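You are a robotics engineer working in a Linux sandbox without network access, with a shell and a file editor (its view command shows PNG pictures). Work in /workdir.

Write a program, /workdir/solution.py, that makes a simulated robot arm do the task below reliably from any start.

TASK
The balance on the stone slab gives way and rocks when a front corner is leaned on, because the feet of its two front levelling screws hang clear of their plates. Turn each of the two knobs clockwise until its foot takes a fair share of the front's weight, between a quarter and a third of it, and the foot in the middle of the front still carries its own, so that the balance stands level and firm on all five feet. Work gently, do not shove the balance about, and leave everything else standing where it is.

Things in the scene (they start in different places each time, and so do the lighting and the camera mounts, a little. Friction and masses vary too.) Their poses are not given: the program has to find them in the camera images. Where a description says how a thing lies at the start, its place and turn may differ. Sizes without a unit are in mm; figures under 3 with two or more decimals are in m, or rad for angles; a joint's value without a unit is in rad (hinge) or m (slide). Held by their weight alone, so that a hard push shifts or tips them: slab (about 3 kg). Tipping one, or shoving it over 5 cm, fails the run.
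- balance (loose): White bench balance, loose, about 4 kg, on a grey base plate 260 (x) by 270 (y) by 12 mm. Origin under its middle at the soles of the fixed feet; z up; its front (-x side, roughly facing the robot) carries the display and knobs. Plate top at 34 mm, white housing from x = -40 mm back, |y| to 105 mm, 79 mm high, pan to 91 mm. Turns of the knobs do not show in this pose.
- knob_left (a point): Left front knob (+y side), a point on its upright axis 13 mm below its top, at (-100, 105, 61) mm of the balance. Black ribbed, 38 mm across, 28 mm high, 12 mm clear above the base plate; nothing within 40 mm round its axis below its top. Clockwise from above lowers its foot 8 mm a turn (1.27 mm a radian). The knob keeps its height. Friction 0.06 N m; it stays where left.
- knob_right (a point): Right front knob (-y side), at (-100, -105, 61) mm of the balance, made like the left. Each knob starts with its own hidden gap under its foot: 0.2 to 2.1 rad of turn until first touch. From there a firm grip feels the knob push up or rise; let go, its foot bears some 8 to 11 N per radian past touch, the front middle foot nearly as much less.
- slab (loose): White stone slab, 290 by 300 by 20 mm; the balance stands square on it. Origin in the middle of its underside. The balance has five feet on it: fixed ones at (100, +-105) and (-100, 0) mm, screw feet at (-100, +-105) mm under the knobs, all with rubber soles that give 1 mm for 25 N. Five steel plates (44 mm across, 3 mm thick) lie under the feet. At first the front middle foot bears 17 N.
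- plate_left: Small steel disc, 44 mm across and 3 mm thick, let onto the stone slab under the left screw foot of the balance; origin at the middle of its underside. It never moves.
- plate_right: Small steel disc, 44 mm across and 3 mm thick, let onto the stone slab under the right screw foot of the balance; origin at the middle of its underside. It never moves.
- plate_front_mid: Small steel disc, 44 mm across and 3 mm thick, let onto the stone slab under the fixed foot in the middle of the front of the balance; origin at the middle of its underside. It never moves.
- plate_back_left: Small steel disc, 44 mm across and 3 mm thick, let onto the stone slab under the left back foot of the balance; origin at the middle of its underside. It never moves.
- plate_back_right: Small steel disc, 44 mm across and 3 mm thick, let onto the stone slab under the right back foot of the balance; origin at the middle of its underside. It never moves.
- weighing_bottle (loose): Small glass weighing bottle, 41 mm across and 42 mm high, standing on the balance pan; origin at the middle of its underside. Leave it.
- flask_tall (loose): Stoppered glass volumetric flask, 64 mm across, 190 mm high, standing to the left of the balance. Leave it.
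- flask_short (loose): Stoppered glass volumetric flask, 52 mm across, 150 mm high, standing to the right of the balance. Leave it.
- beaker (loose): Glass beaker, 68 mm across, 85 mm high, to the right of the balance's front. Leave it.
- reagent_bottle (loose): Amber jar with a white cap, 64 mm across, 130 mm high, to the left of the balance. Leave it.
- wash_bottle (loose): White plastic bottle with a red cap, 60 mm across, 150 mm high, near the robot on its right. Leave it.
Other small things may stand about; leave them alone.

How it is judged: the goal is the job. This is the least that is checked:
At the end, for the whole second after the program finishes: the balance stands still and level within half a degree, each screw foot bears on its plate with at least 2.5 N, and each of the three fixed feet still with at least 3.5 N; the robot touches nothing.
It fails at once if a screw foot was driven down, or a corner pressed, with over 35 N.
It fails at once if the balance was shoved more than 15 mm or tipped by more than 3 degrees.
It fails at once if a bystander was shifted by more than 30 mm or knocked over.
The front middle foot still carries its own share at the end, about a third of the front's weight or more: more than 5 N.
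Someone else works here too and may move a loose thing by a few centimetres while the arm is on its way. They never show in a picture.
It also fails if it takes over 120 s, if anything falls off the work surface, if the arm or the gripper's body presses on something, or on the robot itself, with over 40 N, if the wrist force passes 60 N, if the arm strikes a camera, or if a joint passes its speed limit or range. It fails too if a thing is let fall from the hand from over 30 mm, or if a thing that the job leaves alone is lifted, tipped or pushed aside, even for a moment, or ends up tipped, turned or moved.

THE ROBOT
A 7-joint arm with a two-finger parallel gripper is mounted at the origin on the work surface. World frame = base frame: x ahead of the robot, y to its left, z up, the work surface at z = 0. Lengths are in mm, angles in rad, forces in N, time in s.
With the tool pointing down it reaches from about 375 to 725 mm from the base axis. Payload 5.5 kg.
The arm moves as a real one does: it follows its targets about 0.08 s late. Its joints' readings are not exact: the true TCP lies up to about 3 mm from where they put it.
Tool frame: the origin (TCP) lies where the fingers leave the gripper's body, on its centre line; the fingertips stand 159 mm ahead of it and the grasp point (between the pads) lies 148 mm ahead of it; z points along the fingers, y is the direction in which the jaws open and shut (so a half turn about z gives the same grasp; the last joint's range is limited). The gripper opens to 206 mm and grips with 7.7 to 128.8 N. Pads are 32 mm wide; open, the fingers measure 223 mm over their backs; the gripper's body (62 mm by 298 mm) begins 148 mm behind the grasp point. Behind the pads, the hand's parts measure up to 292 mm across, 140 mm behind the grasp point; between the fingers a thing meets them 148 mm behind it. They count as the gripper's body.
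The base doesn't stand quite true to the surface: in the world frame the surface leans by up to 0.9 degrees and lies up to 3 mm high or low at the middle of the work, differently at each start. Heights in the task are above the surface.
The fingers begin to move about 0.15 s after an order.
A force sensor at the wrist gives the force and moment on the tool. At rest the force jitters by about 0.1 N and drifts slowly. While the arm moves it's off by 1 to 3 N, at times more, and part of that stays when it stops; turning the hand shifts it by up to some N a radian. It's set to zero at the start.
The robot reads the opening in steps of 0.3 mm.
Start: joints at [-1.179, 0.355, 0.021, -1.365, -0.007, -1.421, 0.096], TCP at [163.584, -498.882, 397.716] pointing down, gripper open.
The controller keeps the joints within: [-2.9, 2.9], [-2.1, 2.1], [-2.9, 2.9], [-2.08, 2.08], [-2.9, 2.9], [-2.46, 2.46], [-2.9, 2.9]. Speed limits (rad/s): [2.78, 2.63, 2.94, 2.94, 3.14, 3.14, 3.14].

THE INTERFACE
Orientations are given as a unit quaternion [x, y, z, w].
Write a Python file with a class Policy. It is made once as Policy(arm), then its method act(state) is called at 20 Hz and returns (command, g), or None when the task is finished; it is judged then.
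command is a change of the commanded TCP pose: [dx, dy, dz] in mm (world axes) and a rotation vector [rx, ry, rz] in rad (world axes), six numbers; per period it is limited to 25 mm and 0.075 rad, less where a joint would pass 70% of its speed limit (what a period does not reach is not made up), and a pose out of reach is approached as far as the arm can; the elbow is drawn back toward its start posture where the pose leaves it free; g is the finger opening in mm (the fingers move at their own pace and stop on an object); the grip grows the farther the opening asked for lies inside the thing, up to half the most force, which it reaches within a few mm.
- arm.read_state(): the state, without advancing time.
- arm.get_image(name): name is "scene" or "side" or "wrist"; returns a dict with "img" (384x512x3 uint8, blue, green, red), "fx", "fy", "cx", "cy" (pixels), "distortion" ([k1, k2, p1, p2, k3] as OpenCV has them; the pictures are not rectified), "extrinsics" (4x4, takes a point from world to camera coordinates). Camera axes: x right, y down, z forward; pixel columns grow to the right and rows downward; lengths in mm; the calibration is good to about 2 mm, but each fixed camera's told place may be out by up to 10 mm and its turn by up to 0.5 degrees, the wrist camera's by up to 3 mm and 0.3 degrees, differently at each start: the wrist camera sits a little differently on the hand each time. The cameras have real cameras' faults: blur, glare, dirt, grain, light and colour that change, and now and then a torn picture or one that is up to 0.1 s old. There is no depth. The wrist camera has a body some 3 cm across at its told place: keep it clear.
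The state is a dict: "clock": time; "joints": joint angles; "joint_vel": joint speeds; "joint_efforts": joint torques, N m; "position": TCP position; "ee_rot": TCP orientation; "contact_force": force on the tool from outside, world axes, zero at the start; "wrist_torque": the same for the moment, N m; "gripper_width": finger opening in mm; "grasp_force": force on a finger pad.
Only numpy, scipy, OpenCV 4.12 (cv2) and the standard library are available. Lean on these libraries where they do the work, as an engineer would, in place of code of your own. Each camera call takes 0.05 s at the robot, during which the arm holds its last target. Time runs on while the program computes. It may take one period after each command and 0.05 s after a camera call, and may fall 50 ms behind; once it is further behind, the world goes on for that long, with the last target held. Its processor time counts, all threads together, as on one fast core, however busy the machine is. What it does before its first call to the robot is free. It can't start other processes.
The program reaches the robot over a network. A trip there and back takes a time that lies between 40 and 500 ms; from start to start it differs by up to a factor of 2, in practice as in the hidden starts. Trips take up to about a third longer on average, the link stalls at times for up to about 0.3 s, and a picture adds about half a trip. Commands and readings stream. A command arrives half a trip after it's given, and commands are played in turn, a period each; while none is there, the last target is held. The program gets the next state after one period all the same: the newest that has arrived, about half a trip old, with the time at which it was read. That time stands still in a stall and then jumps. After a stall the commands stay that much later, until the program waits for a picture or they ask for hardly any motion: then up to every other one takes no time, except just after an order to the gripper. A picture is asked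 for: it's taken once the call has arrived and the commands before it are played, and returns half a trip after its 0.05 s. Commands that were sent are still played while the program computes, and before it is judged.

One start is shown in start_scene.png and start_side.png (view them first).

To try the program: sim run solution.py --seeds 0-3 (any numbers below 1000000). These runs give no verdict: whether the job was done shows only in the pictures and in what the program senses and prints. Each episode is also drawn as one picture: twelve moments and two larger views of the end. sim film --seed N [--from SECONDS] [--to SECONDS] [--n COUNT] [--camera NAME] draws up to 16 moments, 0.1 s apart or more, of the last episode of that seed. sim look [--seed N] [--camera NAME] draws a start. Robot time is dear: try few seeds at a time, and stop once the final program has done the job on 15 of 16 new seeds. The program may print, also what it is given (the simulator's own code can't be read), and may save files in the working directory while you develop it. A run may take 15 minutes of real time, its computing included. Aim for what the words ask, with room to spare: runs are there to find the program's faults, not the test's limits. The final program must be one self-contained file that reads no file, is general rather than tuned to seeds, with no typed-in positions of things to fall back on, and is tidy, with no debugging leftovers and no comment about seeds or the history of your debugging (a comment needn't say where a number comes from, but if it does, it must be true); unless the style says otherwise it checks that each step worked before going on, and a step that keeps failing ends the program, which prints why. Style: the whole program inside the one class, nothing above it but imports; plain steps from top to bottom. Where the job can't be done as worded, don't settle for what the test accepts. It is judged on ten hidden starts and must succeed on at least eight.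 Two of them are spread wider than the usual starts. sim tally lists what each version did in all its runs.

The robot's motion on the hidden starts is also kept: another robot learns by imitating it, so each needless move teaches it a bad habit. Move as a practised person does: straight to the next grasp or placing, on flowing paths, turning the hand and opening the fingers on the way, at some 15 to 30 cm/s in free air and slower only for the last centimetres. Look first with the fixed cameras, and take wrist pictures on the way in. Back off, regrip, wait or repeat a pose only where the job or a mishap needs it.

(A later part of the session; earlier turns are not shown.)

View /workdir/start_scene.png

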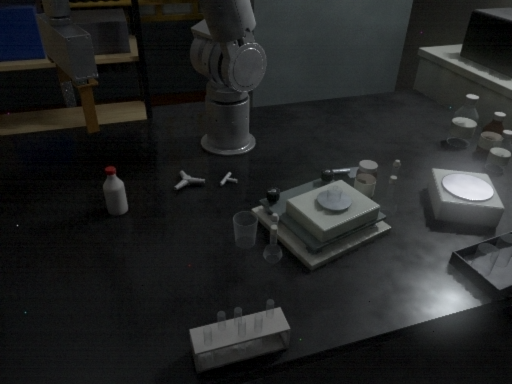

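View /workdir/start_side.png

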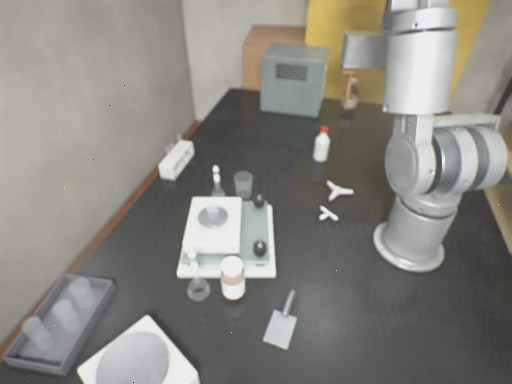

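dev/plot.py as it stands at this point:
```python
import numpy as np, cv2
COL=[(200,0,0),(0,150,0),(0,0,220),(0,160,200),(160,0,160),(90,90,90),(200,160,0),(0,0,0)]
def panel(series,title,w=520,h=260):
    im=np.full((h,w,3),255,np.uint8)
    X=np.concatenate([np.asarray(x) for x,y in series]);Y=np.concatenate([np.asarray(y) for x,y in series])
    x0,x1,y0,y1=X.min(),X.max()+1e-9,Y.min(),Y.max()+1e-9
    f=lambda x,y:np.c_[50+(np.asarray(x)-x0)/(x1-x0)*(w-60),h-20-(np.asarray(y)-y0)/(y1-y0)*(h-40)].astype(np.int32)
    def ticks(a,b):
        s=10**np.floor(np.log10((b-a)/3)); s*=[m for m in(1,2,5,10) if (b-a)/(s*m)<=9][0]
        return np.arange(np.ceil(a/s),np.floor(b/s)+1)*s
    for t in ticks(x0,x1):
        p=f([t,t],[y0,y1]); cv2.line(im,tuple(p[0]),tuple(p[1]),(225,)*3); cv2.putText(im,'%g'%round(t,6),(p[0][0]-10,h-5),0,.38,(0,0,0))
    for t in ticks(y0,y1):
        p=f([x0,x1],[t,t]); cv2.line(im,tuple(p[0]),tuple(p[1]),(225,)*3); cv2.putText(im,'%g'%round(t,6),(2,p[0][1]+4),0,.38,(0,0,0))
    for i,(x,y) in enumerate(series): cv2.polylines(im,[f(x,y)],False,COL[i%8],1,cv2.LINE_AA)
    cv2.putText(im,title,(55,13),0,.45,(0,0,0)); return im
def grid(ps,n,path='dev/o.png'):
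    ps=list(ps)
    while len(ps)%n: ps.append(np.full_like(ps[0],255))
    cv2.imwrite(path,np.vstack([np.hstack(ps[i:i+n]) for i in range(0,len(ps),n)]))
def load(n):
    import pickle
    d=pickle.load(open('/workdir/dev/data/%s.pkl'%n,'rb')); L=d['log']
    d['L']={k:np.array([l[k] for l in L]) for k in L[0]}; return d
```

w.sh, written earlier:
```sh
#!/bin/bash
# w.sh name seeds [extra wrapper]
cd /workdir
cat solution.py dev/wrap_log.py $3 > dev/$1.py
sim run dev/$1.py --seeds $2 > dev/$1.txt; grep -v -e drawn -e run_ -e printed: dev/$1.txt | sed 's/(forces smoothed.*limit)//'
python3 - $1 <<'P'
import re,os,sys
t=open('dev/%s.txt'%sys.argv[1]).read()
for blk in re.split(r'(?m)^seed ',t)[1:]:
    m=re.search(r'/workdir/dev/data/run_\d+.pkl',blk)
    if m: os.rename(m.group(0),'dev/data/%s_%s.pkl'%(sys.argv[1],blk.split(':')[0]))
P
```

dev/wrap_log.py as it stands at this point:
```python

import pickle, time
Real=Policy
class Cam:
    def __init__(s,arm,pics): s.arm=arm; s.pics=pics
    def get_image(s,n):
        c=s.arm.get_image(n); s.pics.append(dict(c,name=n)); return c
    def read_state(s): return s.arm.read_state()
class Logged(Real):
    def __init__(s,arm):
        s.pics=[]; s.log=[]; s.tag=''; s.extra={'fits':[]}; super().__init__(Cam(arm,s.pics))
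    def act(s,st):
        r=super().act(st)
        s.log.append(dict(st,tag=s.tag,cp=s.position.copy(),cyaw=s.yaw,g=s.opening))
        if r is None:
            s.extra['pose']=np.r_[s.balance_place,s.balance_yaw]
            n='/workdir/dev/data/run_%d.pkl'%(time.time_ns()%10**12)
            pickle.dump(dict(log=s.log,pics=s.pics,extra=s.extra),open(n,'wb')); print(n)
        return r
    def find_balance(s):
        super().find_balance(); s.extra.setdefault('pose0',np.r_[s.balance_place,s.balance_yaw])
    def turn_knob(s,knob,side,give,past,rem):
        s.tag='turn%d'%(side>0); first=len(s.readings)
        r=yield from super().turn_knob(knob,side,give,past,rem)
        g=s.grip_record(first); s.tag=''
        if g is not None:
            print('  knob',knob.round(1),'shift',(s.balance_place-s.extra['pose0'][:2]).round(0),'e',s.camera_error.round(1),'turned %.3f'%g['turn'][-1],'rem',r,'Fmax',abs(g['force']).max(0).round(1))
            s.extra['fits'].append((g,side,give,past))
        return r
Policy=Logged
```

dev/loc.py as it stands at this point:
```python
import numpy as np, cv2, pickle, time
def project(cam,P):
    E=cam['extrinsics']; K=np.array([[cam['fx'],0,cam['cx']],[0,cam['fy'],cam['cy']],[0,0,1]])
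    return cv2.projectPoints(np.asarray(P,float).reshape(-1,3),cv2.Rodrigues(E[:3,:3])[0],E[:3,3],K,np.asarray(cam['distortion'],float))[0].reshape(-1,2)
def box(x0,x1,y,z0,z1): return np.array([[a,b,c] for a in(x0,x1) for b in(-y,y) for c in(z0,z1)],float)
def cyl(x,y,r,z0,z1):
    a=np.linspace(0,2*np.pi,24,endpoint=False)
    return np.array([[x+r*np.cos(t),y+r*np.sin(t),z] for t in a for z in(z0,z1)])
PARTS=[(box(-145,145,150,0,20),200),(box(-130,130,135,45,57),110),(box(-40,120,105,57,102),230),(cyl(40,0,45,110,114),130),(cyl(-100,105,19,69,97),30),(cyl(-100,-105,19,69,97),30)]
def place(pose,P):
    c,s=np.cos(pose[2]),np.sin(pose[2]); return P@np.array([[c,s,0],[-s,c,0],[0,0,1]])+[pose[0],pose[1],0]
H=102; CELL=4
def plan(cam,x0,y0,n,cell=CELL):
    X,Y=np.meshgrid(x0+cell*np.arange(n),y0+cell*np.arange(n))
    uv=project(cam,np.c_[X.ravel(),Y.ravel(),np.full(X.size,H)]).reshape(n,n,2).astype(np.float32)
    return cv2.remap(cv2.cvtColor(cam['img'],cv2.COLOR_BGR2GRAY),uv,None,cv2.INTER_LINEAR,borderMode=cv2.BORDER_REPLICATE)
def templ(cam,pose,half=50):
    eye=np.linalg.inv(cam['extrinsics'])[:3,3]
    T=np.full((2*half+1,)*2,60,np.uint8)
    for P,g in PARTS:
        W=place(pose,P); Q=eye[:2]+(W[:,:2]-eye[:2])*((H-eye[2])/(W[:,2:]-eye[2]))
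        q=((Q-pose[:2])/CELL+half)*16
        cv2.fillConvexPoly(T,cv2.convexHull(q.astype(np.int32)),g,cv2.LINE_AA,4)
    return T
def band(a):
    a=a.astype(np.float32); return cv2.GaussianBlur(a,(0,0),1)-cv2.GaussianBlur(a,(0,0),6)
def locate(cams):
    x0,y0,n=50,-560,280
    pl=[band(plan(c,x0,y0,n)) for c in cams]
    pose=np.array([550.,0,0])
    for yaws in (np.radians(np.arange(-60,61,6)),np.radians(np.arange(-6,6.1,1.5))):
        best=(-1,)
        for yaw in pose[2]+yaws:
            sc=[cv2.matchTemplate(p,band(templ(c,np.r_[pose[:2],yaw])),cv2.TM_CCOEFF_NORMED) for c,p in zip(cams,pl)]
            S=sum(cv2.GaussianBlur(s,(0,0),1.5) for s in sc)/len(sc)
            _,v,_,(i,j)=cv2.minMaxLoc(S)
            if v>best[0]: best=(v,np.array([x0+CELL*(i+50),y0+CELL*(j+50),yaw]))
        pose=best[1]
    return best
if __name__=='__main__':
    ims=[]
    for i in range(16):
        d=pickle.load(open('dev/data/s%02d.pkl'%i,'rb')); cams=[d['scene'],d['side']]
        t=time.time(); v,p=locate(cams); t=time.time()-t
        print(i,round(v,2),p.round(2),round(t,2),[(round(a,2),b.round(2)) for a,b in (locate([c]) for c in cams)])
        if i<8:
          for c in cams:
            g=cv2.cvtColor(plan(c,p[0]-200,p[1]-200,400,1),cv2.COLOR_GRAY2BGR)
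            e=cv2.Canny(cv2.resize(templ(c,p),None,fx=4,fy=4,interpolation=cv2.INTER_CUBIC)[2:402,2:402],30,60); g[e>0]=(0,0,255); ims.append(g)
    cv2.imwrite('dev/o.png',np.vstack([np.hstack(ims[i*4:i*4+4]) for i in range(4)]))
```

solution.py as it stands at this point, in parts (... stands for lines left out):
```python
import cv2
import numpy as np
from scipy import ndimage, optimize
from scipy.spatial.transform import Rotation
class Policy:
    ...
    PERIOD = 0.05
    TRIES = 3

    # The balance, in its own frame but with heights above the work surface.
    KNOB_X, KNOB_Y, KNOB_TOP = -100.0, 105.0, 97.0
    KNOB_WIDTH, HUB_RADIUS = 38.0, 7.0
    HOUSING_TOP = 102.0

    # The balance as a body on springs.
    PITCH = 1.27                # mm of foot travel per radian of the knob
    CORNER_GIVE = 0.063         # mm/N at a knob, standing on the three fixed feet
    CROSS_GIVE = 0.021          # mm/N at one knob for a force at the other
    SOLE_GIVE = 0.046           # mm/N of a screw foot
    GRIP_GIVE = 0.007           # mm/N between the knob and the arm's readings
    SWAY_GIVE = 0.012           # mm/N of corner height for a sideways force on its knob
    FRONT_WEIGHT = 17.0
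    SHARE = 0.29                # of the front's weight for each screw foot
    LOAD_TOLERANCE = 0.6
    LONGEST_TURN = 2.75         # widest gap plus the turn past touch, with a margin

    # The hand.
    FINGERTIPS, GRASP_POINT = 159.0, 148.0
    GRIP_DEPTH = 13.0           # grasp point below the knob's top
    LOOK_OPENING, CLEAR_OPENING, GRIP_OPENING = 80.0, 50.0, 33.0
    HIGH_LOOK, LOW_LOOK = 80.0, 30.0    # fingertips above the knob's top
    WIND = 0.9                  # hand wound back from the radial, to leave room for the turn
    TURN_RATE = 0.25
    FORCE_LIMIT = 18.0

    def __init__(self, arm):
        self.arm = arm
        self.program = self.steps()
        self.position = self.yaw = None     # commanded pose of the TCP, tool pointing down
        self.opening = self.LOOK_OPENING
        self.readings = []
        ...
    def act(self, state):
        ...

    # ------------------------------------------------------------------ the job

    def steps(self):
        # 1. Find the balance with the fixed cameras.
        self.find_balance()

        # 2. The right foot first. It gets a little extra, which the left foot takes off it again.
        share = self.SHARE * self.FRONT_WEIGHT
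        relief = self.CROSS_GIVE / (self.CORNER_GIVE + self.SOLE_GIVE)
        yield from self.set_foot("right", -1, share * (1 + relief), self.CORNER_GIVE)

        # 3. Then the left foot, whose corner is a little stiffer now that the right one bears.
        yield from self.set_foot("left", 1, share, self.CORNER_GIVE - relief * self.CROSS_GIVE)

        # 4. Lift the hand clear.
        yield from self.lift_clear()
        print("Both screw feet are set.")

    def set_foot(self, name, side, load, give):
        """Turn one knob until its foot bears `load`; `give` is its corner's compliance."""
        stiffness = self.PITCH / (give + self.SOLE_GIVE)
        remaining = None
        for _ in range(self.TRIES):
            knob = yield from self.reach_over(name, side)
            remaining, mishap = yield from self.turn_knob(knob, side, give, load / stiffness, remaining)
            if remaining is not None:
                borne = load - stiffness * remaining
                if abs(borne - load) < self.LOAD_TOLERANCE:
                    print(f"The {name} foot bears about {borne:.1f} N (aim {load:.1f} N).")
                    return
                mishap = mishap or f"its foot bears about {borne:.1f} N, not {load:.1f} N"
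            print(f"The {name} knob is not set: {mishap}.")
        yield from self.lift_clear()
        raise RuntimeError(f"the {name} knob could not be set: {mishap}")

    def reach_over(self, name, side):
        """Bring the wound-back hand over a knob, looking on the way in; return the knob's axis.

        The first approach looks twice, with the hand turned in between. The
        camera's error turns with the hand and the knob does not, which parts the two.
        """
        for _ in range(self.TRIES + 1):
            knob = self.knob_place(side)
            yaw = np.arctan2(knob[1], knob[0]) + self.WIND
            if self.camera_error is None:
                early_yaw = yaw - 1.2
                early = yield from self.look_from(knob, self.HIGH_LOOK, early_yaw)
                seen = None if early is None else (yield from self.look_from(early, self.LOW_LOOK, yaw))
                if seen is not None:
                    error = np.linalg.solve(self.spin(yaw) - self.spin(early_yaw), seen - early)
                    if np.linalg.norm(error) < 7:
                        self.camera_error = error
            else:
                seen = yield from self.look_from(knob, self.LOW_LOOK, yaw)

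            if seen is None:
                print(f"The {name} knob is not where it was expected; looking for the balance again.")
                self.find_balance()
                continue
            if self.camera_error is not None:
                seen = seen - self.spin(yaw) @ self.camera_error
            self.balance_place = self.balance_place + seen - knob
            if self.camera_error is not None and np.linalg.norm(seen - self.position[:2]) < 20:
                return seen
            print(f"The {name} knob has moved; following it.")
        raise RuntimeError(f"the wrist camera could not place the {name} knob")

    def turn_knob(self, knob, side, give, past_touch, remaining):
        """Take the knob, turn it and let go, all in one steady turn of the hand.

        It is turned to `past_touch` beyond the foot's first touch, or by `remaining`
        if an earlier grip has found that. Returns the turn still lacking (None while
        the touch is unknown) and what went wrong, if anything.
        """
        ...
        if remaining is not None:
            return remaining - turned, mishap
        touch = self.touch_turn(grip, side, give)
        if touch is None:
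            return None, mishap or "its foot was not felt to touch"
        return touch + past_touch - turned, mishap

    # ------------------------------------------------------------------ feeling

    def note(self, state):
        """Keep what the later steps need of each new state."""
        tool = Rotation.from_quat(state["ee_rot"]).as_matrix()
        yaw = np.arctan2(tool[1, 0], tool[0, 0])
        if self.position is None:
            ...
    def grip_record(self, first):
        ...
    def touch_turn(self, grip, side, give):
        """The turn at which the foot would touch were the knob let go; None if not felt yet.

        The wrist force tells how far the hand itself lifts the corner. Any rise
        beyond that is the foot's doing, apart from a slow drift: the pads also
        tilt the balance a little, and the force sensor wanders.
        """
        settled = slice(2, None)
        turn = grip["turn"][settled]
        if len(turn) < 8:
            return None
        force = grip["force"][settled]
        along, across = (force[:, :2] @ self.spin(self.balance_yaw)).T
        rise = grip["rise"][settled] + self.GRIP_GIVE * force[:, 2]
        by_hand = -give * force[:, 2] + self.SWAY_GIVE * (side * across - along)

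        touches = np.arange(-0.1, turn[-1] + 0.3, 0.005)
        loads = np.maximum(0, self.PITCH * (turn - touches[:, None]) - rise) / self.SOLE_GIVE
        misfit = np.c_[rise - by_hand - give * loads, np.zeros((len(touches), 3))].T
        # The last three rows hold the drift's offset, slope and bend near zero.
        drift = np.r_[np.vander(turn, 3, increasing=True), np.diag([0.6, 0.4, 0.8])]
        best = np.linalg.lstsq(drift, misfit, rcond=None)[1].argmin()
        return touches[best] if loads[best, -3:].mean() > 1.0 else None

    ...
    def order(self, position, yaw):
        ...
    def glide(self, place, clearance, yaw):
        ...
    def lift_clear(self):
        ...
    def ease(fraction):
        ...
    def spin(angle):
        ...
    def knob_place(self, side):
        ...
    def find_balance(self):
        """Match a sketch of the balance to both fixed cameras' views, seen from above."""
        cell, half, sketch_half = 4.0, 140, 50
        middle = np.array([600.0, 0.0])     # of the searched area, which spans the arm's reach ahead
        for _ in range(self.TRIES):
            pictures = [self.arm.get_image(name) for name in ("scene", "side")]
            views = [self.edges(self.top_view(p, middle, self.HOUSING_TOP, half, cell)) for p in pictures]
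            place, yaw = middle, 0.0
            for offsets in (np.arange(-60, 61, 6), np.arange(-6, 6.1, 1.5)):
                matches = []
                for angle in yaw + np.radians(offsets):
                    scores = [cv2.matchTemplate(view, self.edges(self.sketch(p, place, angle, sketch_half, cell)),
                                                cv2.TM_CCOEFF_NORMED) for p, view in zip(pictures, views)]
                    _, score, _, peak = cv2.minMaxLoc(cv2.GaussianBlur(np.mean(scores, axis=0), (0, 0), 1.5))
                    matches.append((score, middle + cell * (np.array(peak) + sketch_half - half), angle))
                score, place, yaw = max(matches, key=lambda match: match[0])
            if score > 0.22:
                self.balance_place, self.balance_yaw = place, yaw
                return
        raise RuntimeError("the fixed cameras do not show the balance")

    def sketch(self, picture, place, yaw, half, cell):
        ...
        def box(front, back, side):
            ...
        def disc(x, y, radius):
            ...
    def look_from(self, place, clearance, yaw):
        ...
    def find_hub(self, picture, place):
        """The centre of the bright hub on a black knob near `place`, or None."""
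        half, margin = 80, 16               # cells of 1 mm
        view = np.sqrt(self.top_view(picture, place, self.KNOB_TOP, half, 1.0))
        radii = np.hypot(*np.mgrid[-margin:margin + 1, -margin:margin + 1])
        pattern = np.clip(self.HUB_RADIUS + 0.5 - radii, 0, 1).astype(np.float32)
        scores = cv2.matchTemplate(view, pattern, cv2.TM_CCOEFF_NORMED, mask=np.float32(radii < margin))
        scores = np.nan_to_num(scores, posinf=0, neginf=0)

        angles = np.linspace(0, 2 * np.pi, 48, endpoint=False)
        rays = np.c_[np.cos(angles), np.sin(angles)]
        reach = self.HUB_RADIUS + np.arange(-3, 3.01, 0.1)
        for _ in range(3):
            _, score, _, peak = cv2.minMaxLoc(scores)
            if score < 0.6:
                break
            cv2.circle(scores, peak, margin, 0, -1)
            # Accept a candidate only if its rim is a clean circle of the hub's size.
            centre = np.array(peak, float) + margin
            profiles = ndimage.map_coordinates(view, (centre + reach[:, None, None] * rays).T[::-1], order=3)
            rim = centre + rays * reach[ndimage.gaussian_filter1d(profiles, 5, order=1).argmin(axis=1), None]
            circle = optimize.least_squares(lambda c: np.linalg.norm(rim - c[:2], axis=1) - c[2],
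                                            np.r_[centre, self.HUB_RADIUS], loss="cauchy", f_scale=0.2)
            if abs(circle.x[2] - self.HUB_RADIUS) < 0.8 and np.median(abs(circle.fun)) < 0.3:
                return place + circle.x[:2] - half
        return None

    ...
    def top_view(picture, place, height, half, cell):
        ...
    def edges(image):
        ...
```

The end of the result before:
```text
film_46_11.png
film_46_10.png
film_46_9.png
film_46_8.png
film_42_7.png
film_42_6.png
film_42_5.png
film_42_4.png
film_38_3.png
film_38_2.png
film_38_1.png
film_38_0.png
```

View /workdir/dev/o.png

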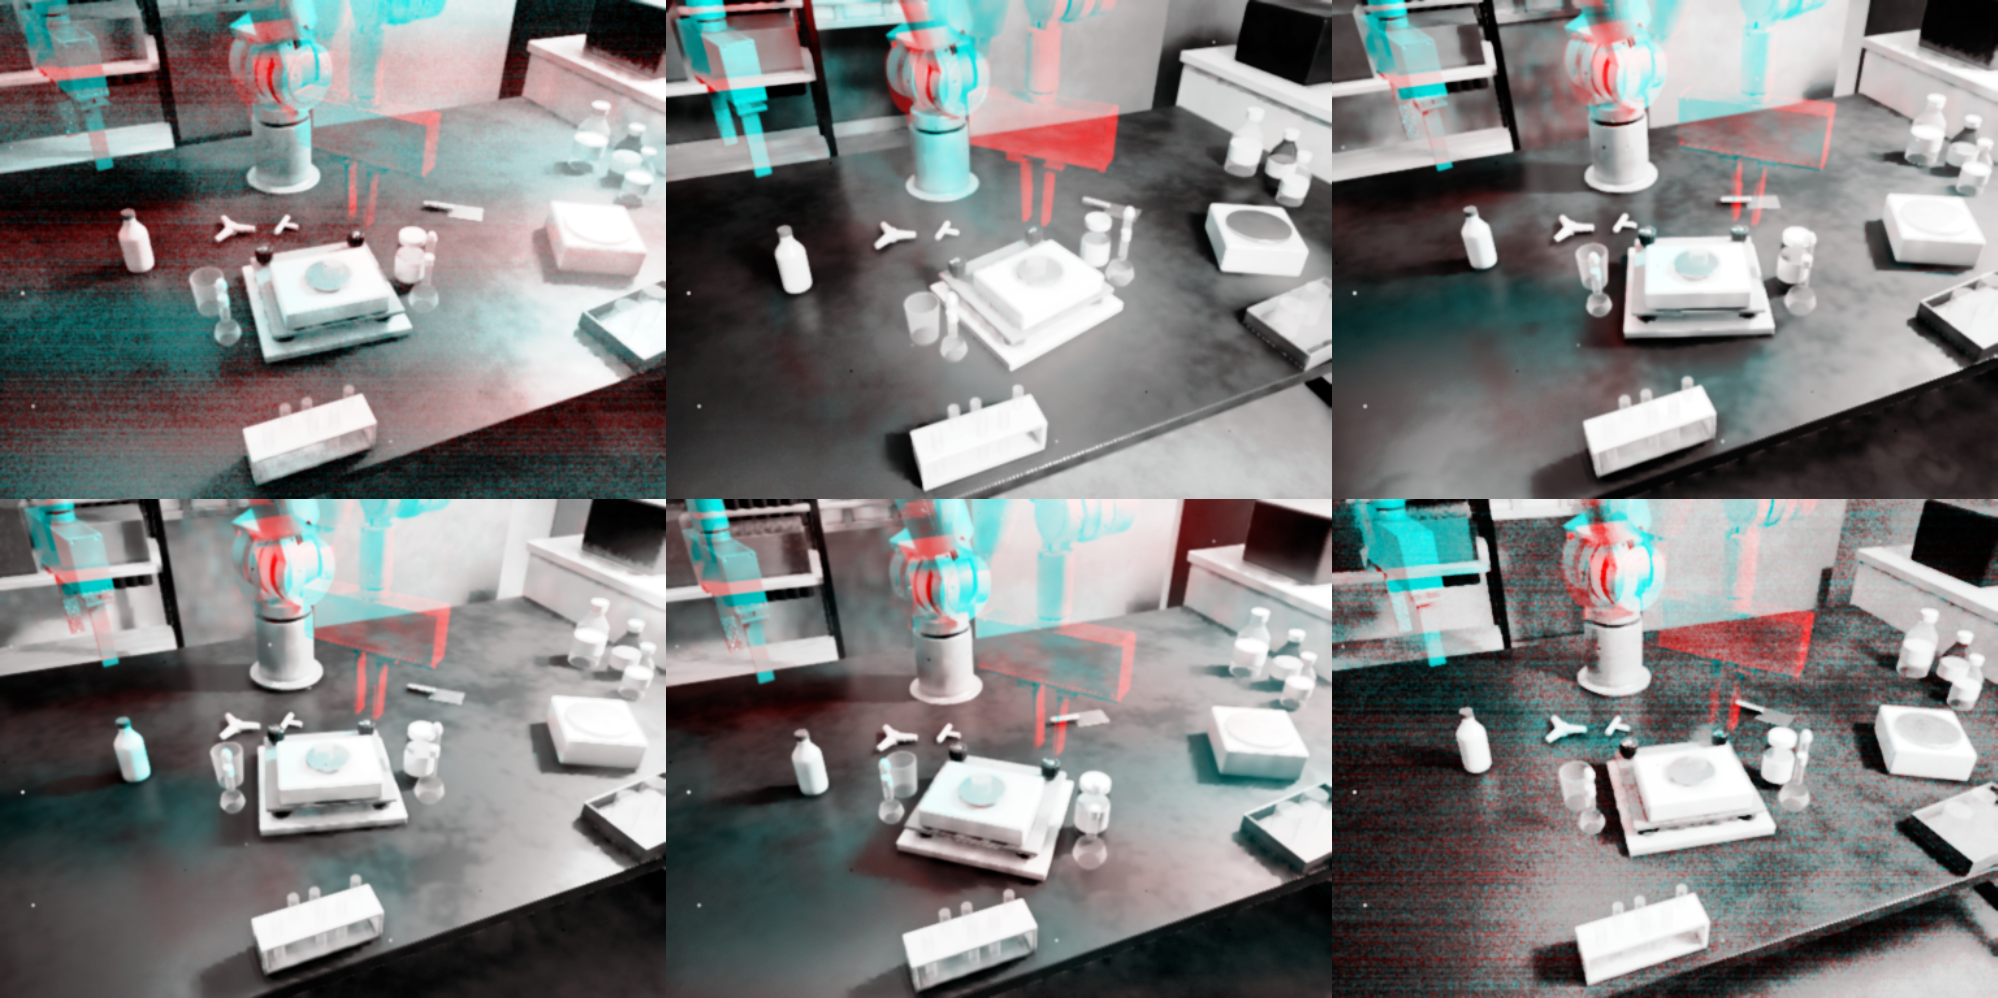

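```bash
cd /workdir; python3 - <<'E'
s=open('solution.py').read()
def rep(a,b):
    global s
    assert s.count(a)==1,a
    s=s.replace(a,b)
a=s.index("    # The balance as a body on springs."); b=s.index("    # The hand.")
s=s[:a]+'''    # The balance as a body on springs.
    PITCH = 1.27                # mm of foot travel per radian of the knob
    CORNER_GIVE = 0.063         # mm/N at a knob, standing on the three fixed feet
    PROPPED_GIVE = 0.059        # the same once the other screw foot bears
    SOLE_GIVE = 0.046           # mm/N of a screw foot
    GRIP_GIVE = 0.007           # mm/N between the knob and the arm's readings
    SWAY_GIVE = 0.012           # mm/N of corner height for a sideways force on its knob

    # Loads that leave each screw foot with between a quarter and a third of the front's
    # weight. The first gets extra, since setting the second takes some of it off again.
    FIRST_LOAD, SECOND_LOAD = 6.4, 5.0
    LOAD_TOLERANCE = 0.6
    LONGEST_TURN = 2.85         # widest gap plus the turn past touch, with a margin

'''+s[b:]
rep("    FORCE_LIMIT = 18.0\n","    BUMP_FORCE, HELD_FORCE = 10.0, 18.0     # most wrist force with open fingers, and on a knob\n")
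a=s.index("        # 2. The right foot first."); b=s.index("        # 4. Lift")
s=s[:a]+'''        # 2. Set the right foot, which is nearer to the hand.
        yield from self.set_foot("right", -1, self.FIRST_LOAD, self.CORNER_GIVE)

        # 3. Set the left foot.
        yield from self.set_foot("left", 1, self.SECOND_LOAD, self.PROPPED_GIVE)

'''+s[b:]
a=s.index("    def set_foot"); b=s.index("    def reach_over")
s=s[:a]+'''    def set_foot(self, name, side, load, give):
        """Turn one knob until its foot bears `load`; `give` is its corner's compliance."""
        stiffness = self.PITCH / (give + self.SOLE_GIVE)
        past_touch = load / stiffness
        remaining = None        # clockwise turn still lacking, known once the touch was felt
        for _ in range(self.TRIES):
            knob = yield from self.reach_over(name, side)
            step = np.copysign(self.TURN_RATE * self.PERIOD, remaining or 1)
            if not (yield from self.sink_around(knob, step)):
                print(f"A finger met something on the way down to the {name} knob.")
                continue

            first = len(self.readings)
            yield from self.turn_knob(side, give, step, past_touch, remaining)
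            yield from self.let_go(step)

            # Judge the result from the whole grip.
            grip = self.grip_record(first)
            if grip is None:
                print(f"The fingers missed the {name} knob.")
                continue
            turned = grip["turn"][-1] + step / 2
            if remaining is None:
                touch = self.touch_turn(grip, side, give)
                if touch is None:
                    print(f"The {name} foot was not felt to touch in {turned:.2f} rad.")
                    if turned > self.LONGEST_TURN - past_touch:
                        break
                    continue
                remaining = touch + past_touch
            remaining -= turned
            print(f"The {name} foot bears about {load - stiffness * remaining:.1f} N (aim {load:.1f} N).")
            if abs(stiffness * remaining) < self.LOAD_TOLERANCE:
                return
        yield from self.lift_clear()
        raise RuntimeError(f"the {name} foot could not be set")

'''+s[b:]
a=s.index("    def turn_knob"); b=s.index("    # ------------------------------------------------------------------ feeling")
s=s[:a]+'''    def sink_around(self, knob, step):
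        """Lower the open fingers around the knob, already turning; False if they bump."""
        start = self.position
        path = np.r_[knob, self.KNOB_TOP - self.GRIP_DEPTH + self.GRASP_POINT] - start
        self.opening = self.CLEAR_OPENING
        for i in range(1, 33):      # the last periods let the joints settle into the turn
            if np.linalg.norm(self.readings[-1]["force"]) > self.BUMP_FORCE:
                return False
            yield self.order(start + path * self.ease(i / np.array([9, 9, 24])), self.yaw - step)
        return True

    def turn_knob(self, side, give, step, past_touch, remaining):
        """Close on the knob and turn it to `past_touch` beyond the foot's touch, or by `remaining`."""
        first, axis = len(self.readings), self.position
        while self.opening > self.KNOB_WIDTH:
            self.opening -= 1.5
            yield self.order(axis, self.yaw - step)

        taken_yaw = self.yaw - step
        sideways, shift = np.zeros(2), np.zeros(2)
        while taken_yaw - self.yaw < self.LONGEST_TURN:
            self.opening = max(self.opening - 1.5, self.GRIP_OPENING)
            reading = self.readings[-1]
            holding = reading["held"] and abs(reading["width"] - self.KNOB_WIDTH) < 4
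            if abs(taken_yaw - reading["yaw"]) > 0.1 and (taken_yaw - reading["yaw"]) / step > 0 and not holding:
                print("The fingers do not hold the knob; opening them.")
                return

            end_yaw = None if remaining is None else taken_yaw - remaining
            grip = self.grip_record(first)
            if grip is not None:
                force = grip["force"][-3:].mean(axis=0)
                if np.linalg.norm(force) > self.HELD_FORCE:
                    print("The knob pushes back too hard; letting go.")
                    return
                # Yield to sideways force, so that the hand keeps to the knob's own axis.
                sideways += 0.25 * (force[:2] - sideways)
                shift += 0.001 * sideways
                touch = self.touch_turn(grip, side, give) if remaining is None else None
                if touch is not None:
                    end_yaw = grip["yaw"] - touch - past_touch
            if end_yaw is not None and (self.yaw - end_yaw) / step < 1.5:
                return
            yield self.order(axis + np.r_[shift + 0.04 * sideways, 0], self.yaw - step)

    def let_go(self, step):
        """Open in mid-turn, and see that the fingers are off the knob before leaving."""
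        self.opening = self.CLEAR_OPENING
        for i in range(30):
            yield self.order(self.position, self.yaw - step)
            if i >= 4 and self.readings[-1]["width"] > self.KNOB_WIDTH + 1:
                return
        raise RuntimeError("the fingers did not open")

'''+s[b:]
rep('''            if abs(taken_yaw - reading["yaw"]) > 0.1 and (taken_yaw - reading["yaw"]) / step > 0 and not holding:''','''            if (taken_yaw - reading["yaw"]) / step > 8 and not holding:''')
open('solution.py','w').write(s)

s=open('dev/wrap_log.py').read()
a=s.index("    def turn_knob"); b=s.index("Policy=Logged")
s=s[:a]+'''    def turn_knob(s,side,give,step,past,rem):
        s.tag='turn%d'%(side>0); s.cur=(len(s.readings),side,give,past)
        yield from super().turn_knob(side,give,step,past,rem)
    def let_go(s,step):
        yield from super().let_go(step)
        first,side,give,past=s.cur; g=s.grip_record(first); s.tag=''
        if g is not None:
            print('  knob',s.position[:2].round(0),'shift',(s.balance_place-s.extra['pose0'][:2]).round(0),'e',s.camera_error.round(1),'turned %.3f'%g['turn'][-1],'q7 %.2f'%s.log[-1]['joints'][6],'Fmax',abs(g['force']).max(0).round(1))
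            s.extra['fits'].append((g,side,give,past))
'''+s[b:]
open('dev/wrap_log.py','w').write(s)
E
cat > dev/wrap_fault1.py <<'E'
class Fault(Logged):
    # stale fixed-camera pose (as if moved by 45 mm and turned), early let-go on the right, overshoot on the left
    nb=0; nt=0
    def find_balance(s):
        super().find_balance(); s.nb+=1
        if s.nb==1: s.balance_place=s.balance_place+[25,-38]; s.balance_yaw+=.15
    def turn_knob(s,side,give,step,past,rem):
        s.nt+=1
        yield from super().turn_knob(side,give,step,past+(0 if rem is not None else -.12 if side<0 else .12),rem)
Policy=Fault
E
cat > dev/wrap_fault2.py <<'E'
class Fault(Logged):
    # hub shifts between the two looks; hub lost at the left knob; grip broken off before the touch
    nl=0; nt=0
    def find_hub(s,p,place):
        r=super().find_hub(p,place); s.nl+=1
        if s.nl==1: return r+[-18,20]
        if s.nl in (6,7): return None
        return r
    def turn_knob(s,side,give,step,past,rem):
        s.nt+=1
        for i,c in enumerate(super().turn_knob(side,give,step,past,rem)):
            yield c
            if s.nt==1 and i==22: return
Policy=Fault
E
dev/w.sh f1 0-1 dev/wrap_fault1.py; dev/w.sh f2 0-1 dev/wrap_fault2.py
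```

```text
seed 0: ran (39.58 s, 0.14 s of it while the program computed)
  peaks : {'wrist_N': 8.68, 'joint_speed': 0.43}
      knob [ 471. -178.] shift [-16.   5.] e [-0.8 -0.9] turned 1.102 q7 0.80 Fmax [5.8 4.6 3.3]
    The right foot bears about 5.1 N (aim 6.4 N).
      knob [ 470. -178.] shift [-16.   5.] e [-0.8 -0.9] turned 0.067 q7 -0.24 Fmax [4.2 0.8 2. ]
    The right foot bears about 6.0 N (aim 6.4 N).
    The left knob has moved; following it.
      knob [486.  31.] shift [19.  4.] e [-0.8 -0.9] turned 2.227 q7 1.85 Fmax [6.2 3.1 8.1]
    The left foot bears about 6.5 N (aim 5.0 N).
      knob [486.  31.] shift [19.  4.] e [-0.8 -0.9] turned -0.102 q7 -1.41 Fmax [5.7 3.3 4.1]
    The left foot bears about 5.2 N (aim 5.0 N).
    Both screw feet are set.
seed 1: ran (36.88 s, 0.17 s of it while the program computed)
  peaks : {'wrist_N': 13.1, 'joint_speed': 0.43}
      knob [ 525. -125.] shift [-23.  10.] e [0.7 1.4] turned 0.988 q7 0.72 Fmax [5.8 4.3 3.3]
    The right foot bears about 5.0 N (aim 6.4 N).
      knob [ 524. -125.] shift [-23.  10.] e [0.7 1.4] turned 0.102 q7 -0.19 Fmax [5.6 2.5 2.2]
    The right foot bears about 6.3 N (aim 6.4 N).
    The left knob has moved; following it.
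      knob [472.  78.] shift [ 4. 18.] e [0.7 1.4] turned 1.440 q7 1.07 Fmax [4.3 5.7 7.2]
    The left foot bears about 6.5 N (aim 5.0 N).
      knob [472.  77.] shift [ 4. 18.] e [0.7 1.4] turned -0.100 q7 -1.42 Fmax [9.  2.5 9.4]
    The left foot bears about 5.3 N (aim 5.0 N).
    Both screw feet are set.
2 run
seed 0: ran (37.12 s, 0.33 s of it while the program computed)
  peaks : {'wrist_N': 7.84, 'joint_speed': 0.44}
    The right knob has moved; following it.
      knob [ 471. -178.] shift [  0. -10.] e [-1.  -0.5] turned 0.161 q7 -0.14 Fmax [5.9 1.6 2.7]
    The right foot was not felt to touch in 0.17 rad.
      knob [ 471. -178.] shift [ -0. -10.] e [-1.  -0.5] turned 1.021 q7 0.67 Fmax [6.1 4.4 6.3]
    The right foot bears about 6.5 N (aim 6.4 N).
    The left knob is not where it was expected; looking for the balance again.
      knob [487.  31.] shift [  5. -11.] e [-1.  -0.5] turned 2.084 q7 1.70 Fmax [5.9 6.1 4.2]
    The left foot bears about 5.0 N (aim 5.0 N).
    Both screw feet are set.
seed 1: ran (35.44 s, 0.26 s of it while the program computed)
  peaks : {'wrist_N': 7.57, 'joint_speed': 0.43}
    The right knob has moved; following it.
      knob [ 525. -125.] shift [-3.  0.] e [0.3 1.7] turned 0.163 q7 -0.13 Fmax [5.9 1.8 3.1]
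    The right foot was not felt to touch in 0.17 rad.
      knob [ 525. -125.] shift [-3.  0.] e [0.3 1.7] turned 0.888 q7 0.55 Fmax [5.8 5.  4.1]
    The right foot bears about 6.4 N (aim 6.4 N).
    The left knob is not where it was expected; looking for the balance again.
      knob [473.  78.] shift [-6. -1.] e [0.3 1.7] turned 1.325 q7 0.97 Fmax [5.5 5.9 6.6]
    The left foot bears about 5.0 N (aim 5.0 N).
    Both screw feet are set.
2 run
```

```bash
cd /workdir; python3 - <<'E'
import sys,glob,pickle; sys.path[:0]=['.','dev']
from plot import *
from solution import Policy
P=Policy(None); rng=np.random.default_rng(0); res={'ok':0,'none':0,'false':0}
for f in sorted(glob.glob('dev/data/[abc]_*.pkl')):
    d=pickle.load(open(f,'rb')); pose=d['extra']['pose']; kn=[pose[:2]+P.spin(pose[2])@[-100,105*s] for s in(-1,1)]
    for c in [p for p in d['pics'] if p['name']=='wrist'][:3]:
        eye=np.linalg.inv(c['extrinsics'])[:2,3]; k=min(kn,key=lambda k:np.linalg.norm(k-eye))
        for t in range(8):
            h=P.find_hub(c,k+rng.uniform(-130,130,2))
            key='none' if h is None else 'ok' if min(np.linalg.norm(h-x) for x in kn)<15 else 'false'; res[key]+=1
            if key=='false': print(f,h-k)
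print(res)
# best score away from the balance
for i in range(16):
    d=pickle.load(open('dev/data/s%02d.pkl'%i,'rb')); pics=[d['scene'],d['side']]; mid=np.array([600.,0])
    V=[P.edges(P.top_view(p,mid,102,140,4.)) for p in pics]
    S=np.array([cv2.GaussianBlur(np.mean([cv2.matchTemplate(v,P.edges(P.sketch(p,mid,a,50,4.)),5) for p,v in zip(pics,V)],0),(0,0),1.5) for a in np.radians(np.arange(-60,61,6))]).max(0)
    _,v,_,pk=cv2.minMaxLoc(S); cv2.circle(S,pk,12,0,-1); print('%.2f/%.2f'%(v,S.max()),end=' ')
E
echo; dev/w.sh d 100-105 dev/wrap_audit.py; python3 dev/aud.py d_10{0..5}
```

```text
dev/data/a_2.pkl [186.30868927  61.97929237]
dev/data/c_11.pkl [-86.51682657  42.62040015]
{'ok': 76, 'none': 210, 'false': 2}
0.49/0.21 0.39/0.20 0.47/0.25 0.44/0.22 0.44/0.23 0.47/0.19 0.50/0.21 0.39/0.18 0.43/0.20 0.39/0.21 0.46/0.22 0.41/0.19 0.35/0.23 0.46/0.20 0.39/0.18 0.47/0.22 
seed 100: ran (75.53 s, 0.25 s of it while the program computed)
  peaks : {'wrist_N': 22.49, 'joint_speed': 0.55}
      knob [438.  31.] shift [-4. -7.] e [-0.2  0. ] turned 1.338 q7 0.95 Fmax [5.4 4.9 5.4]
    The right foot bears about 6.4 N (aim 6.4 N).
      knob [446. 240.] shift [-1. -7.] e [-0.2  0. ] turned 1.990 q7 1.62 Fmax [5.9 5.3 6.7]
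    The left foot bears about 5.1 N (aim 5.0 N).
    Both screw feet are set.
seed 101: ran (75.3 s, 0.18 s of it while the program computed)
  peaks : {'wrist_N': 23.69, 'joint_speed': 0.45}
      knob [ 447. -183.] shift [-6.  5.] e [ 0.3 -0.7] turned 1.103 q7 0.75 Fmax [6.4 3.8 7.3]
    The right foot bears about 6.6 N (aim 6.4 N).
      knob [536.   7.] shift [-8.  6.] e [ 0.3 -0.7] turned 0.840 q7 0.51 Fmax [5.9 3.1 2.4]
    The left foot bears about 5.2 N (aim 5.0 N).
    Both screw feet are set.
seed 102: ran (80.85 s, 0.21 s of it while the program computed)
  peaks : {'wrist_N': 23.01, 'joint_speed': 0.44}
      knob [ 450. -132.] shift [-6. 11.] e [ 4.3 -0.8] turned 1.900 q7 1.55 Fmax [5.9 5.7 8.3]
    The right foot bears about 6.4 N (aim 6.4 N).
      knob [532.  61.] shift [-5. 10.] e [ 4.3 -0.8] turned 0.823 q7 0.50 Fmax [5.2 3.6 3. ]
    The left foot bears about 5.1 N (aim 5.0 N).
    Both screw feet are set.
seed 103: ran (83.03 s, 0.25 s of it while the program computed)
  peaks : {'wrist_N': 24.47, 'joint_speed': 0.53}
      knob [514. -76.] shift [-10.   6.] e [ 0.9 -1.9] turned 1.605 q7 1.26 Fmax [5.7 5.5 7.8]
    The right foot bears about 6.4 N (aim 6.4 N).
      knob [474. 130.] shift [-1.  7.] e [ 0.9 -1.9] turned 1.940 q7 1.57 Fmax [5.5 5.4 6.3]
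    The left foot bears about 5.2 N (aim 5.0 N).
    Both screw feet are set.
seed 104: ran (83.09 s, 0.18 s of it while the program computed)
  peaks : {'wrist_N': 25.2, 'joint_speed': 0.54}
      knob [440. -28.] shift [-1.  4.] e [0.3 0.2] turned 1.825 q7 1.45 Fmax [5.6 5.6 7.3]
    The right foot bears about 6.4 N (aim 6.4 N).
      knob [534. 160.] shift [2. 2.] e [0.3 0.2] turned 1.727 q7 1.38 Fmax [5.4 5.7 6.1]
    The left foot bears about 5.1 N (aim 5.0 N).
    Both screw feet are set.
seed 105: ran (76.43 s, 0.17 s of it while the program computed)
  peaks : {'wrist_N': 24.87, 'joint_speed': 0.61}
      knob [447. -44.] shift [-3. -2.] e [ 1.3 -2.5] turned 1.451 q7 1.07 Fmax [5.8 5.2 6. ]
    The right foot bears about 6.5 N (aim 6.4 N).
      knob [454. 166.] shift [-1. -2.] e [ 1.3 -2.5] turned 1.326 q7 0.96 Fmax [5.6 6.2 3.8]
    The left foot bears about 5.2 N (aim 5.0 N).
    Both screw feet are set.
6 run
d_100 right 5.21 left 5.72  k 22.4 cg 0.0074 rms 0.004 z0 [0.057 0.038] front [18.267 17.959]
d_101 right 5.51 left 5.61  k 22.5 cg 0.0076 rms 0.004 z0 [0.033 0.018] front [19.071 18.509]
d_102 right 5.23 left 5.84  k 22.6 cg 0.0072 rms 0.005 z0 [0.005 0.006] front [18.027 18.373]
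d_103 right 5.47 left 5.67  k 23.1 cg 0.0078 rms 0.004 z0 [0.06  0.024] front [19.886 20.153]
d_104 right 4.93 left 5.69  k 23.1 cg 0.0074 rms 0.004 z0 [0.015 0.009] front [20.101 20.137]
d_105 right 4.41 left 5.55  k 24.0 cg 0.0081 rms 0.006 z0 [0.072 0.036] front [19.44  19.878]
```

```bash
cd /workdir; python3 dev/aud.py b_{4..7} c_{8..11} d_10{0..5} > dev/aud.txt; cat > dev/err.py <<'E'
import sys,re; sys.path[:0]=['.','dev']
from plot import *
from solution import Policy
from scipy.spatial.transform import Rotation as Rot
np.set_printoptions(precision=3,suppress=True,linewidth=200)
P=Policy(None); rows=[]; ps=[]
for l in open('dev/aud.txt'):
    w=l.split(); n=w[0]; R,Lf=float(w[2]),float(w[4]); z0=[float(x) for x in re.search(r'z0 \[(.*?)\]',l).group(1).split()]
    d=load(n); P.balance_yaw=d['extra']['pose'][2]; L=d['L']
    for k,(g,side,_,_) in enumerate(d['extra']['fits']):
        give=(.063,.059)[k]; t0=P.touch_turn(g,side,give); t=g['turn']; f=g['force']; al,ac=(f[:,:2]@P.spin(P.balance_yaw)).T
        ex=g['rise']+(.007+give)*f[:,2]-.012*(side*ac-al)
        past=t[-1]+.006-t0; true=((R+.19*Lf),Lf)[k]*(give+.046)/1.27
        m=(t>t0-.2)&(t<t0); m0=(t>.02)&(t<.2)
        rows.append([k,true-past,ex[m0].mean(),ex[m].mean(),al[m].mean(),ac[m].mean(),f[m,2].mean(),t0,z0[k],g['rise'][0]]); print(n,np.array(rows[-1]))
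        if k==0:
            i=np.where((L['grasp_force']>30))[0][0]; Rm=Rot.from_quat(L['ee_rot']).as_matrix(); G=L['position']+148*Rm[:,:,2]; s=slice(i-8,i+8)
            ps.append(panel([(L['clock'][s]-L['clock'][i],G[s,j]-G[i-1,j]) for j in range(3)]+[(L['clock'][s]-L['clock'][i],L['grasp_force'][s]/200)],n+' err %.3f'%(true-past),w=500))
A=np.array(rows); grid(ps,4)
for k in (0,1):
    B=A[A[:,0]==k]; print(k,'mean',B[:,1].mean(),'sd',B[:,1].std(),'corr',np.corrcoef(B[:,1:].T)[0,1:],'slope',np.polyfit(B[:,2],B[:,1],1),np.polyfit(B[:,3],B[:,1],1))
E
python3 dev/err.py
```

View /workdir/dev/o.png

```text
b_4 [ 0.    -0.002  0.06  -0.019  4.502 -0.389 -2.69   0.895  0.035  0.024]
b_4 [ 1.     0.07   0.027  0.07   4.546  1.885 -2.113  0.47   0.002 -0.018]
b_5 [ 0.    -0.021  0.121  0.049  3.862 -2.733 -0.993  1.115  0.112 -0.025]
b_5 [ 1.     0.009  0.048  0.029  0.15   5.391 -0.722  1.11   0.028 -0.029]
b_6 [ 0.     0.003  0.044  0.028  4.893  1.469 -2.624  0.39   0.02  -0.048]
b_6 [ 1.     0.052  0.019  0.125  4.792 -0.722 -0.03   1.26   0.015 -0.032]
b_7 [ 0.    -0.02   0.102  0.155  3.848 -3.254  1.077  1.425  0.013  0.049]
b_7 [ 1.     0.047  0.061  0.046  2.661  0.75  -0.352  1.895 -0.001  0.06 ]
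c_8 [ 0.     0.033  0.013 -0.05   1.676 -4.414 -1.053  1.325 -0.016  0.   ]
c_8 [ 1.     0.033  0.028  0.067  2.533 -4.432 -0.009  1.745  0.006  0.   ]
c_9 [ 0.    -0.037  0.082  0.049  4.838  1.03  -2.744  0.505  0.052  0.054]
c_9 [ 1.    -0.013  0.107  0.184  4.553 -3.062 -0.535  1.135  0.042  0.04 ]
c_10 [ 0.    -0.026  0.07  -0.027  4.411 -1.137 -3.007  0.84   0.069  0.046]
c_10 [ 1.     0.02   0.054  0.089  4.021  3.03  -2.014  0.53   0.042  0.046]
c_11 [ 0.    -0.013  0.097  0.085  4.313  2.574 -2.302  0.34   0.018  0.057]
c_11 [ 1.     0.03   0.072  0.06   3.508 -3.599 -0.105  1.785  0.006 -0.003]
d_100 [ 0.    -0.008  0.05  -0.002  4.752  0.194 -2.619  0.795  0.057 -0.055]
d_100 [ 1.     0.052  0.042  0.113  4.193 -2.945  0.598  1.575  0.038 -0.013]
d_101 [ 0.     0.001  0.089  0.118  5.171  2.035 -1.722  0.545  0.033  0.045]
d_101 [ 1.     0.033  0.026  0.034  3.922  3.103 -1.793  0.415  0.018  0.058]
d_102 [ 0.    -0.007  0.027 -0.016  4.138 -2.985 -1.105  1.355  0.005  0.008]
d_102 [ 1.     0.059  0.036  0.046  2.922  4.194 -1.291  0.405  0.006  0.032]
d_103 [ 0.     0.011  0.032  0.044  4.307 -2.98  -1.039  1.06   0.06  -0.036]
d_103 [ 1.     0.043  0.048  0.074  3.636 -2.919 -0.592  1.52   0.024  0.002]
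d_104 [ 0.    -0.035  0.079 -0.016  4.748 -1.503 -1.511  1.28   0.015 -0.039]
d_104 [ 1.     0.047  0.019  0.103  5.036  0.265 -0.044  1.31   0.009 -0.023]
d_105 [ 0.    -0.093  0.132  0.066  5.235 -0.777 -2.325  0.895  0.072  0.036]
d_105 [ 1.     0.032  0.025  0.112  4.88   1.34  -1.481  0.905  0.036  0.046]
0 mean -0.015273249067305986 sd 0.027991583290362 corr [-0.758 -0.25  -0.562 -0.172  0.189  0.066 -0.459 -0.304] slope [-0.618  0.029] [-0.122 -0.011]
1 mean 0.03668626240246103 sd 0.02058530111441994 corr [-0.685 -0.323  0.238  0.077 -0.01  -0.06  -0.61  -0.279] slope [-0.599  0.063] [-0.163  0.05 ]
```

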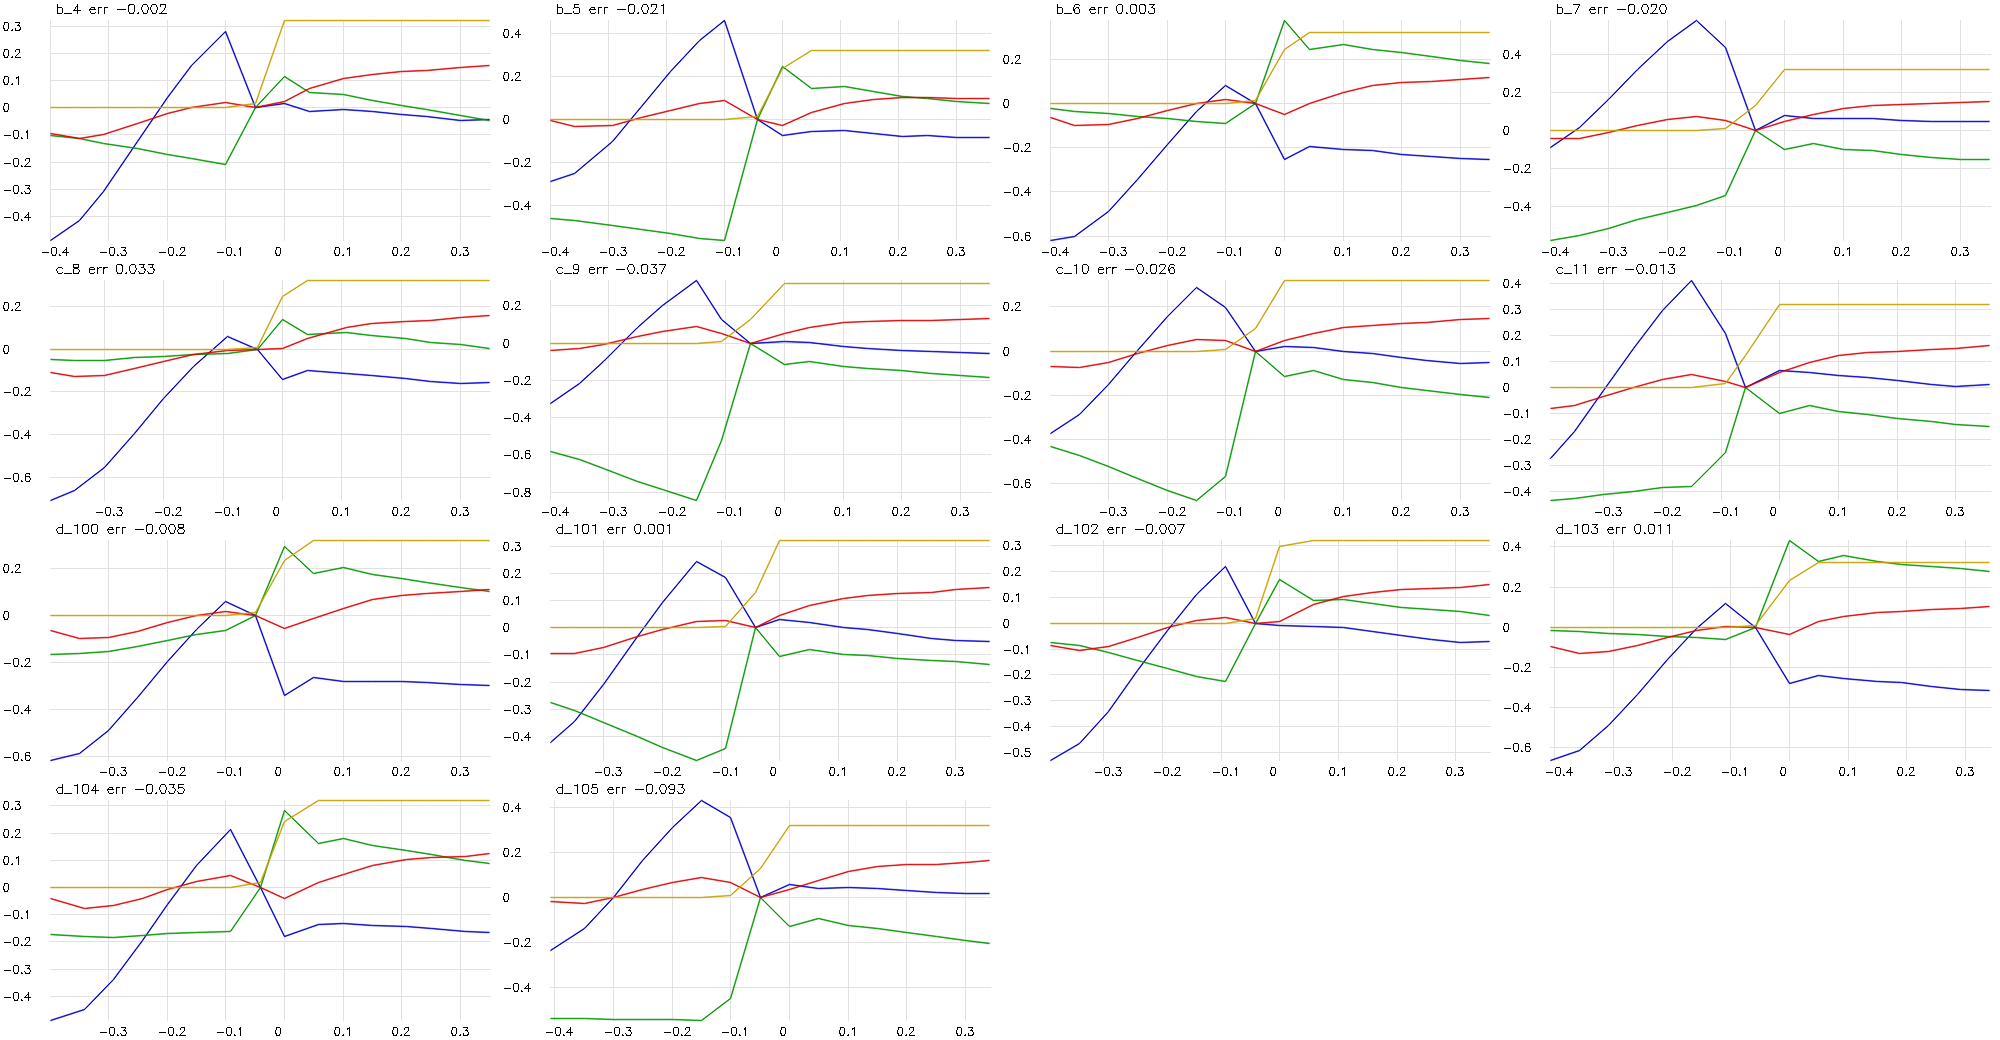

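```bash
cd /workdir; python3 - <<'E'
s=open('solution.py').read()
def rep(a,b):
    global s
    assert s.count(a)==1,a
    s=s.replace(a,b)
rep('''        best = np.linalg.lstsq(drift, misfit, rcond=None)[1].argmin()
        return touches[best] if loads[best, -3:].mean() > 1.0 else None
''','''        drifts, costs = np.linalg.lstsq(drift, misfit, rcond=None)[:2]
        best = costs.argmin()
        if loads[best, -3:].mean() < 1.0:
            return None
        # An offset present from the start is mostly the hand settling as the fingers close, not a rise.
        return touches[best] + 0.75 * drifts[0, best] / self.PITCH
''')
rep("if score > 0.22","if score > 0.27"); rep("if score < 0.6:","if score < 0.65:")
open('solution.py','w').write(s)
E
python3 dev/err.py | tail -2
```

```text
0 mean 0.029767552500252422 sd 0.016013342855785994 corr [-0.121  0.137 -0.514 -0.05   0.323  0.002 -0.122 -0.103] slope [-0.057  0.034] [0.037 0.029]
1 mean 0.05694826232986838 sd 0.014815528345154757 corr [ 0.075 -0.305 -0.009 -0.033 -0.024  0.058 -0.595  0.17 ] slope [0.047 0.055] [-0.112  0.067]
```

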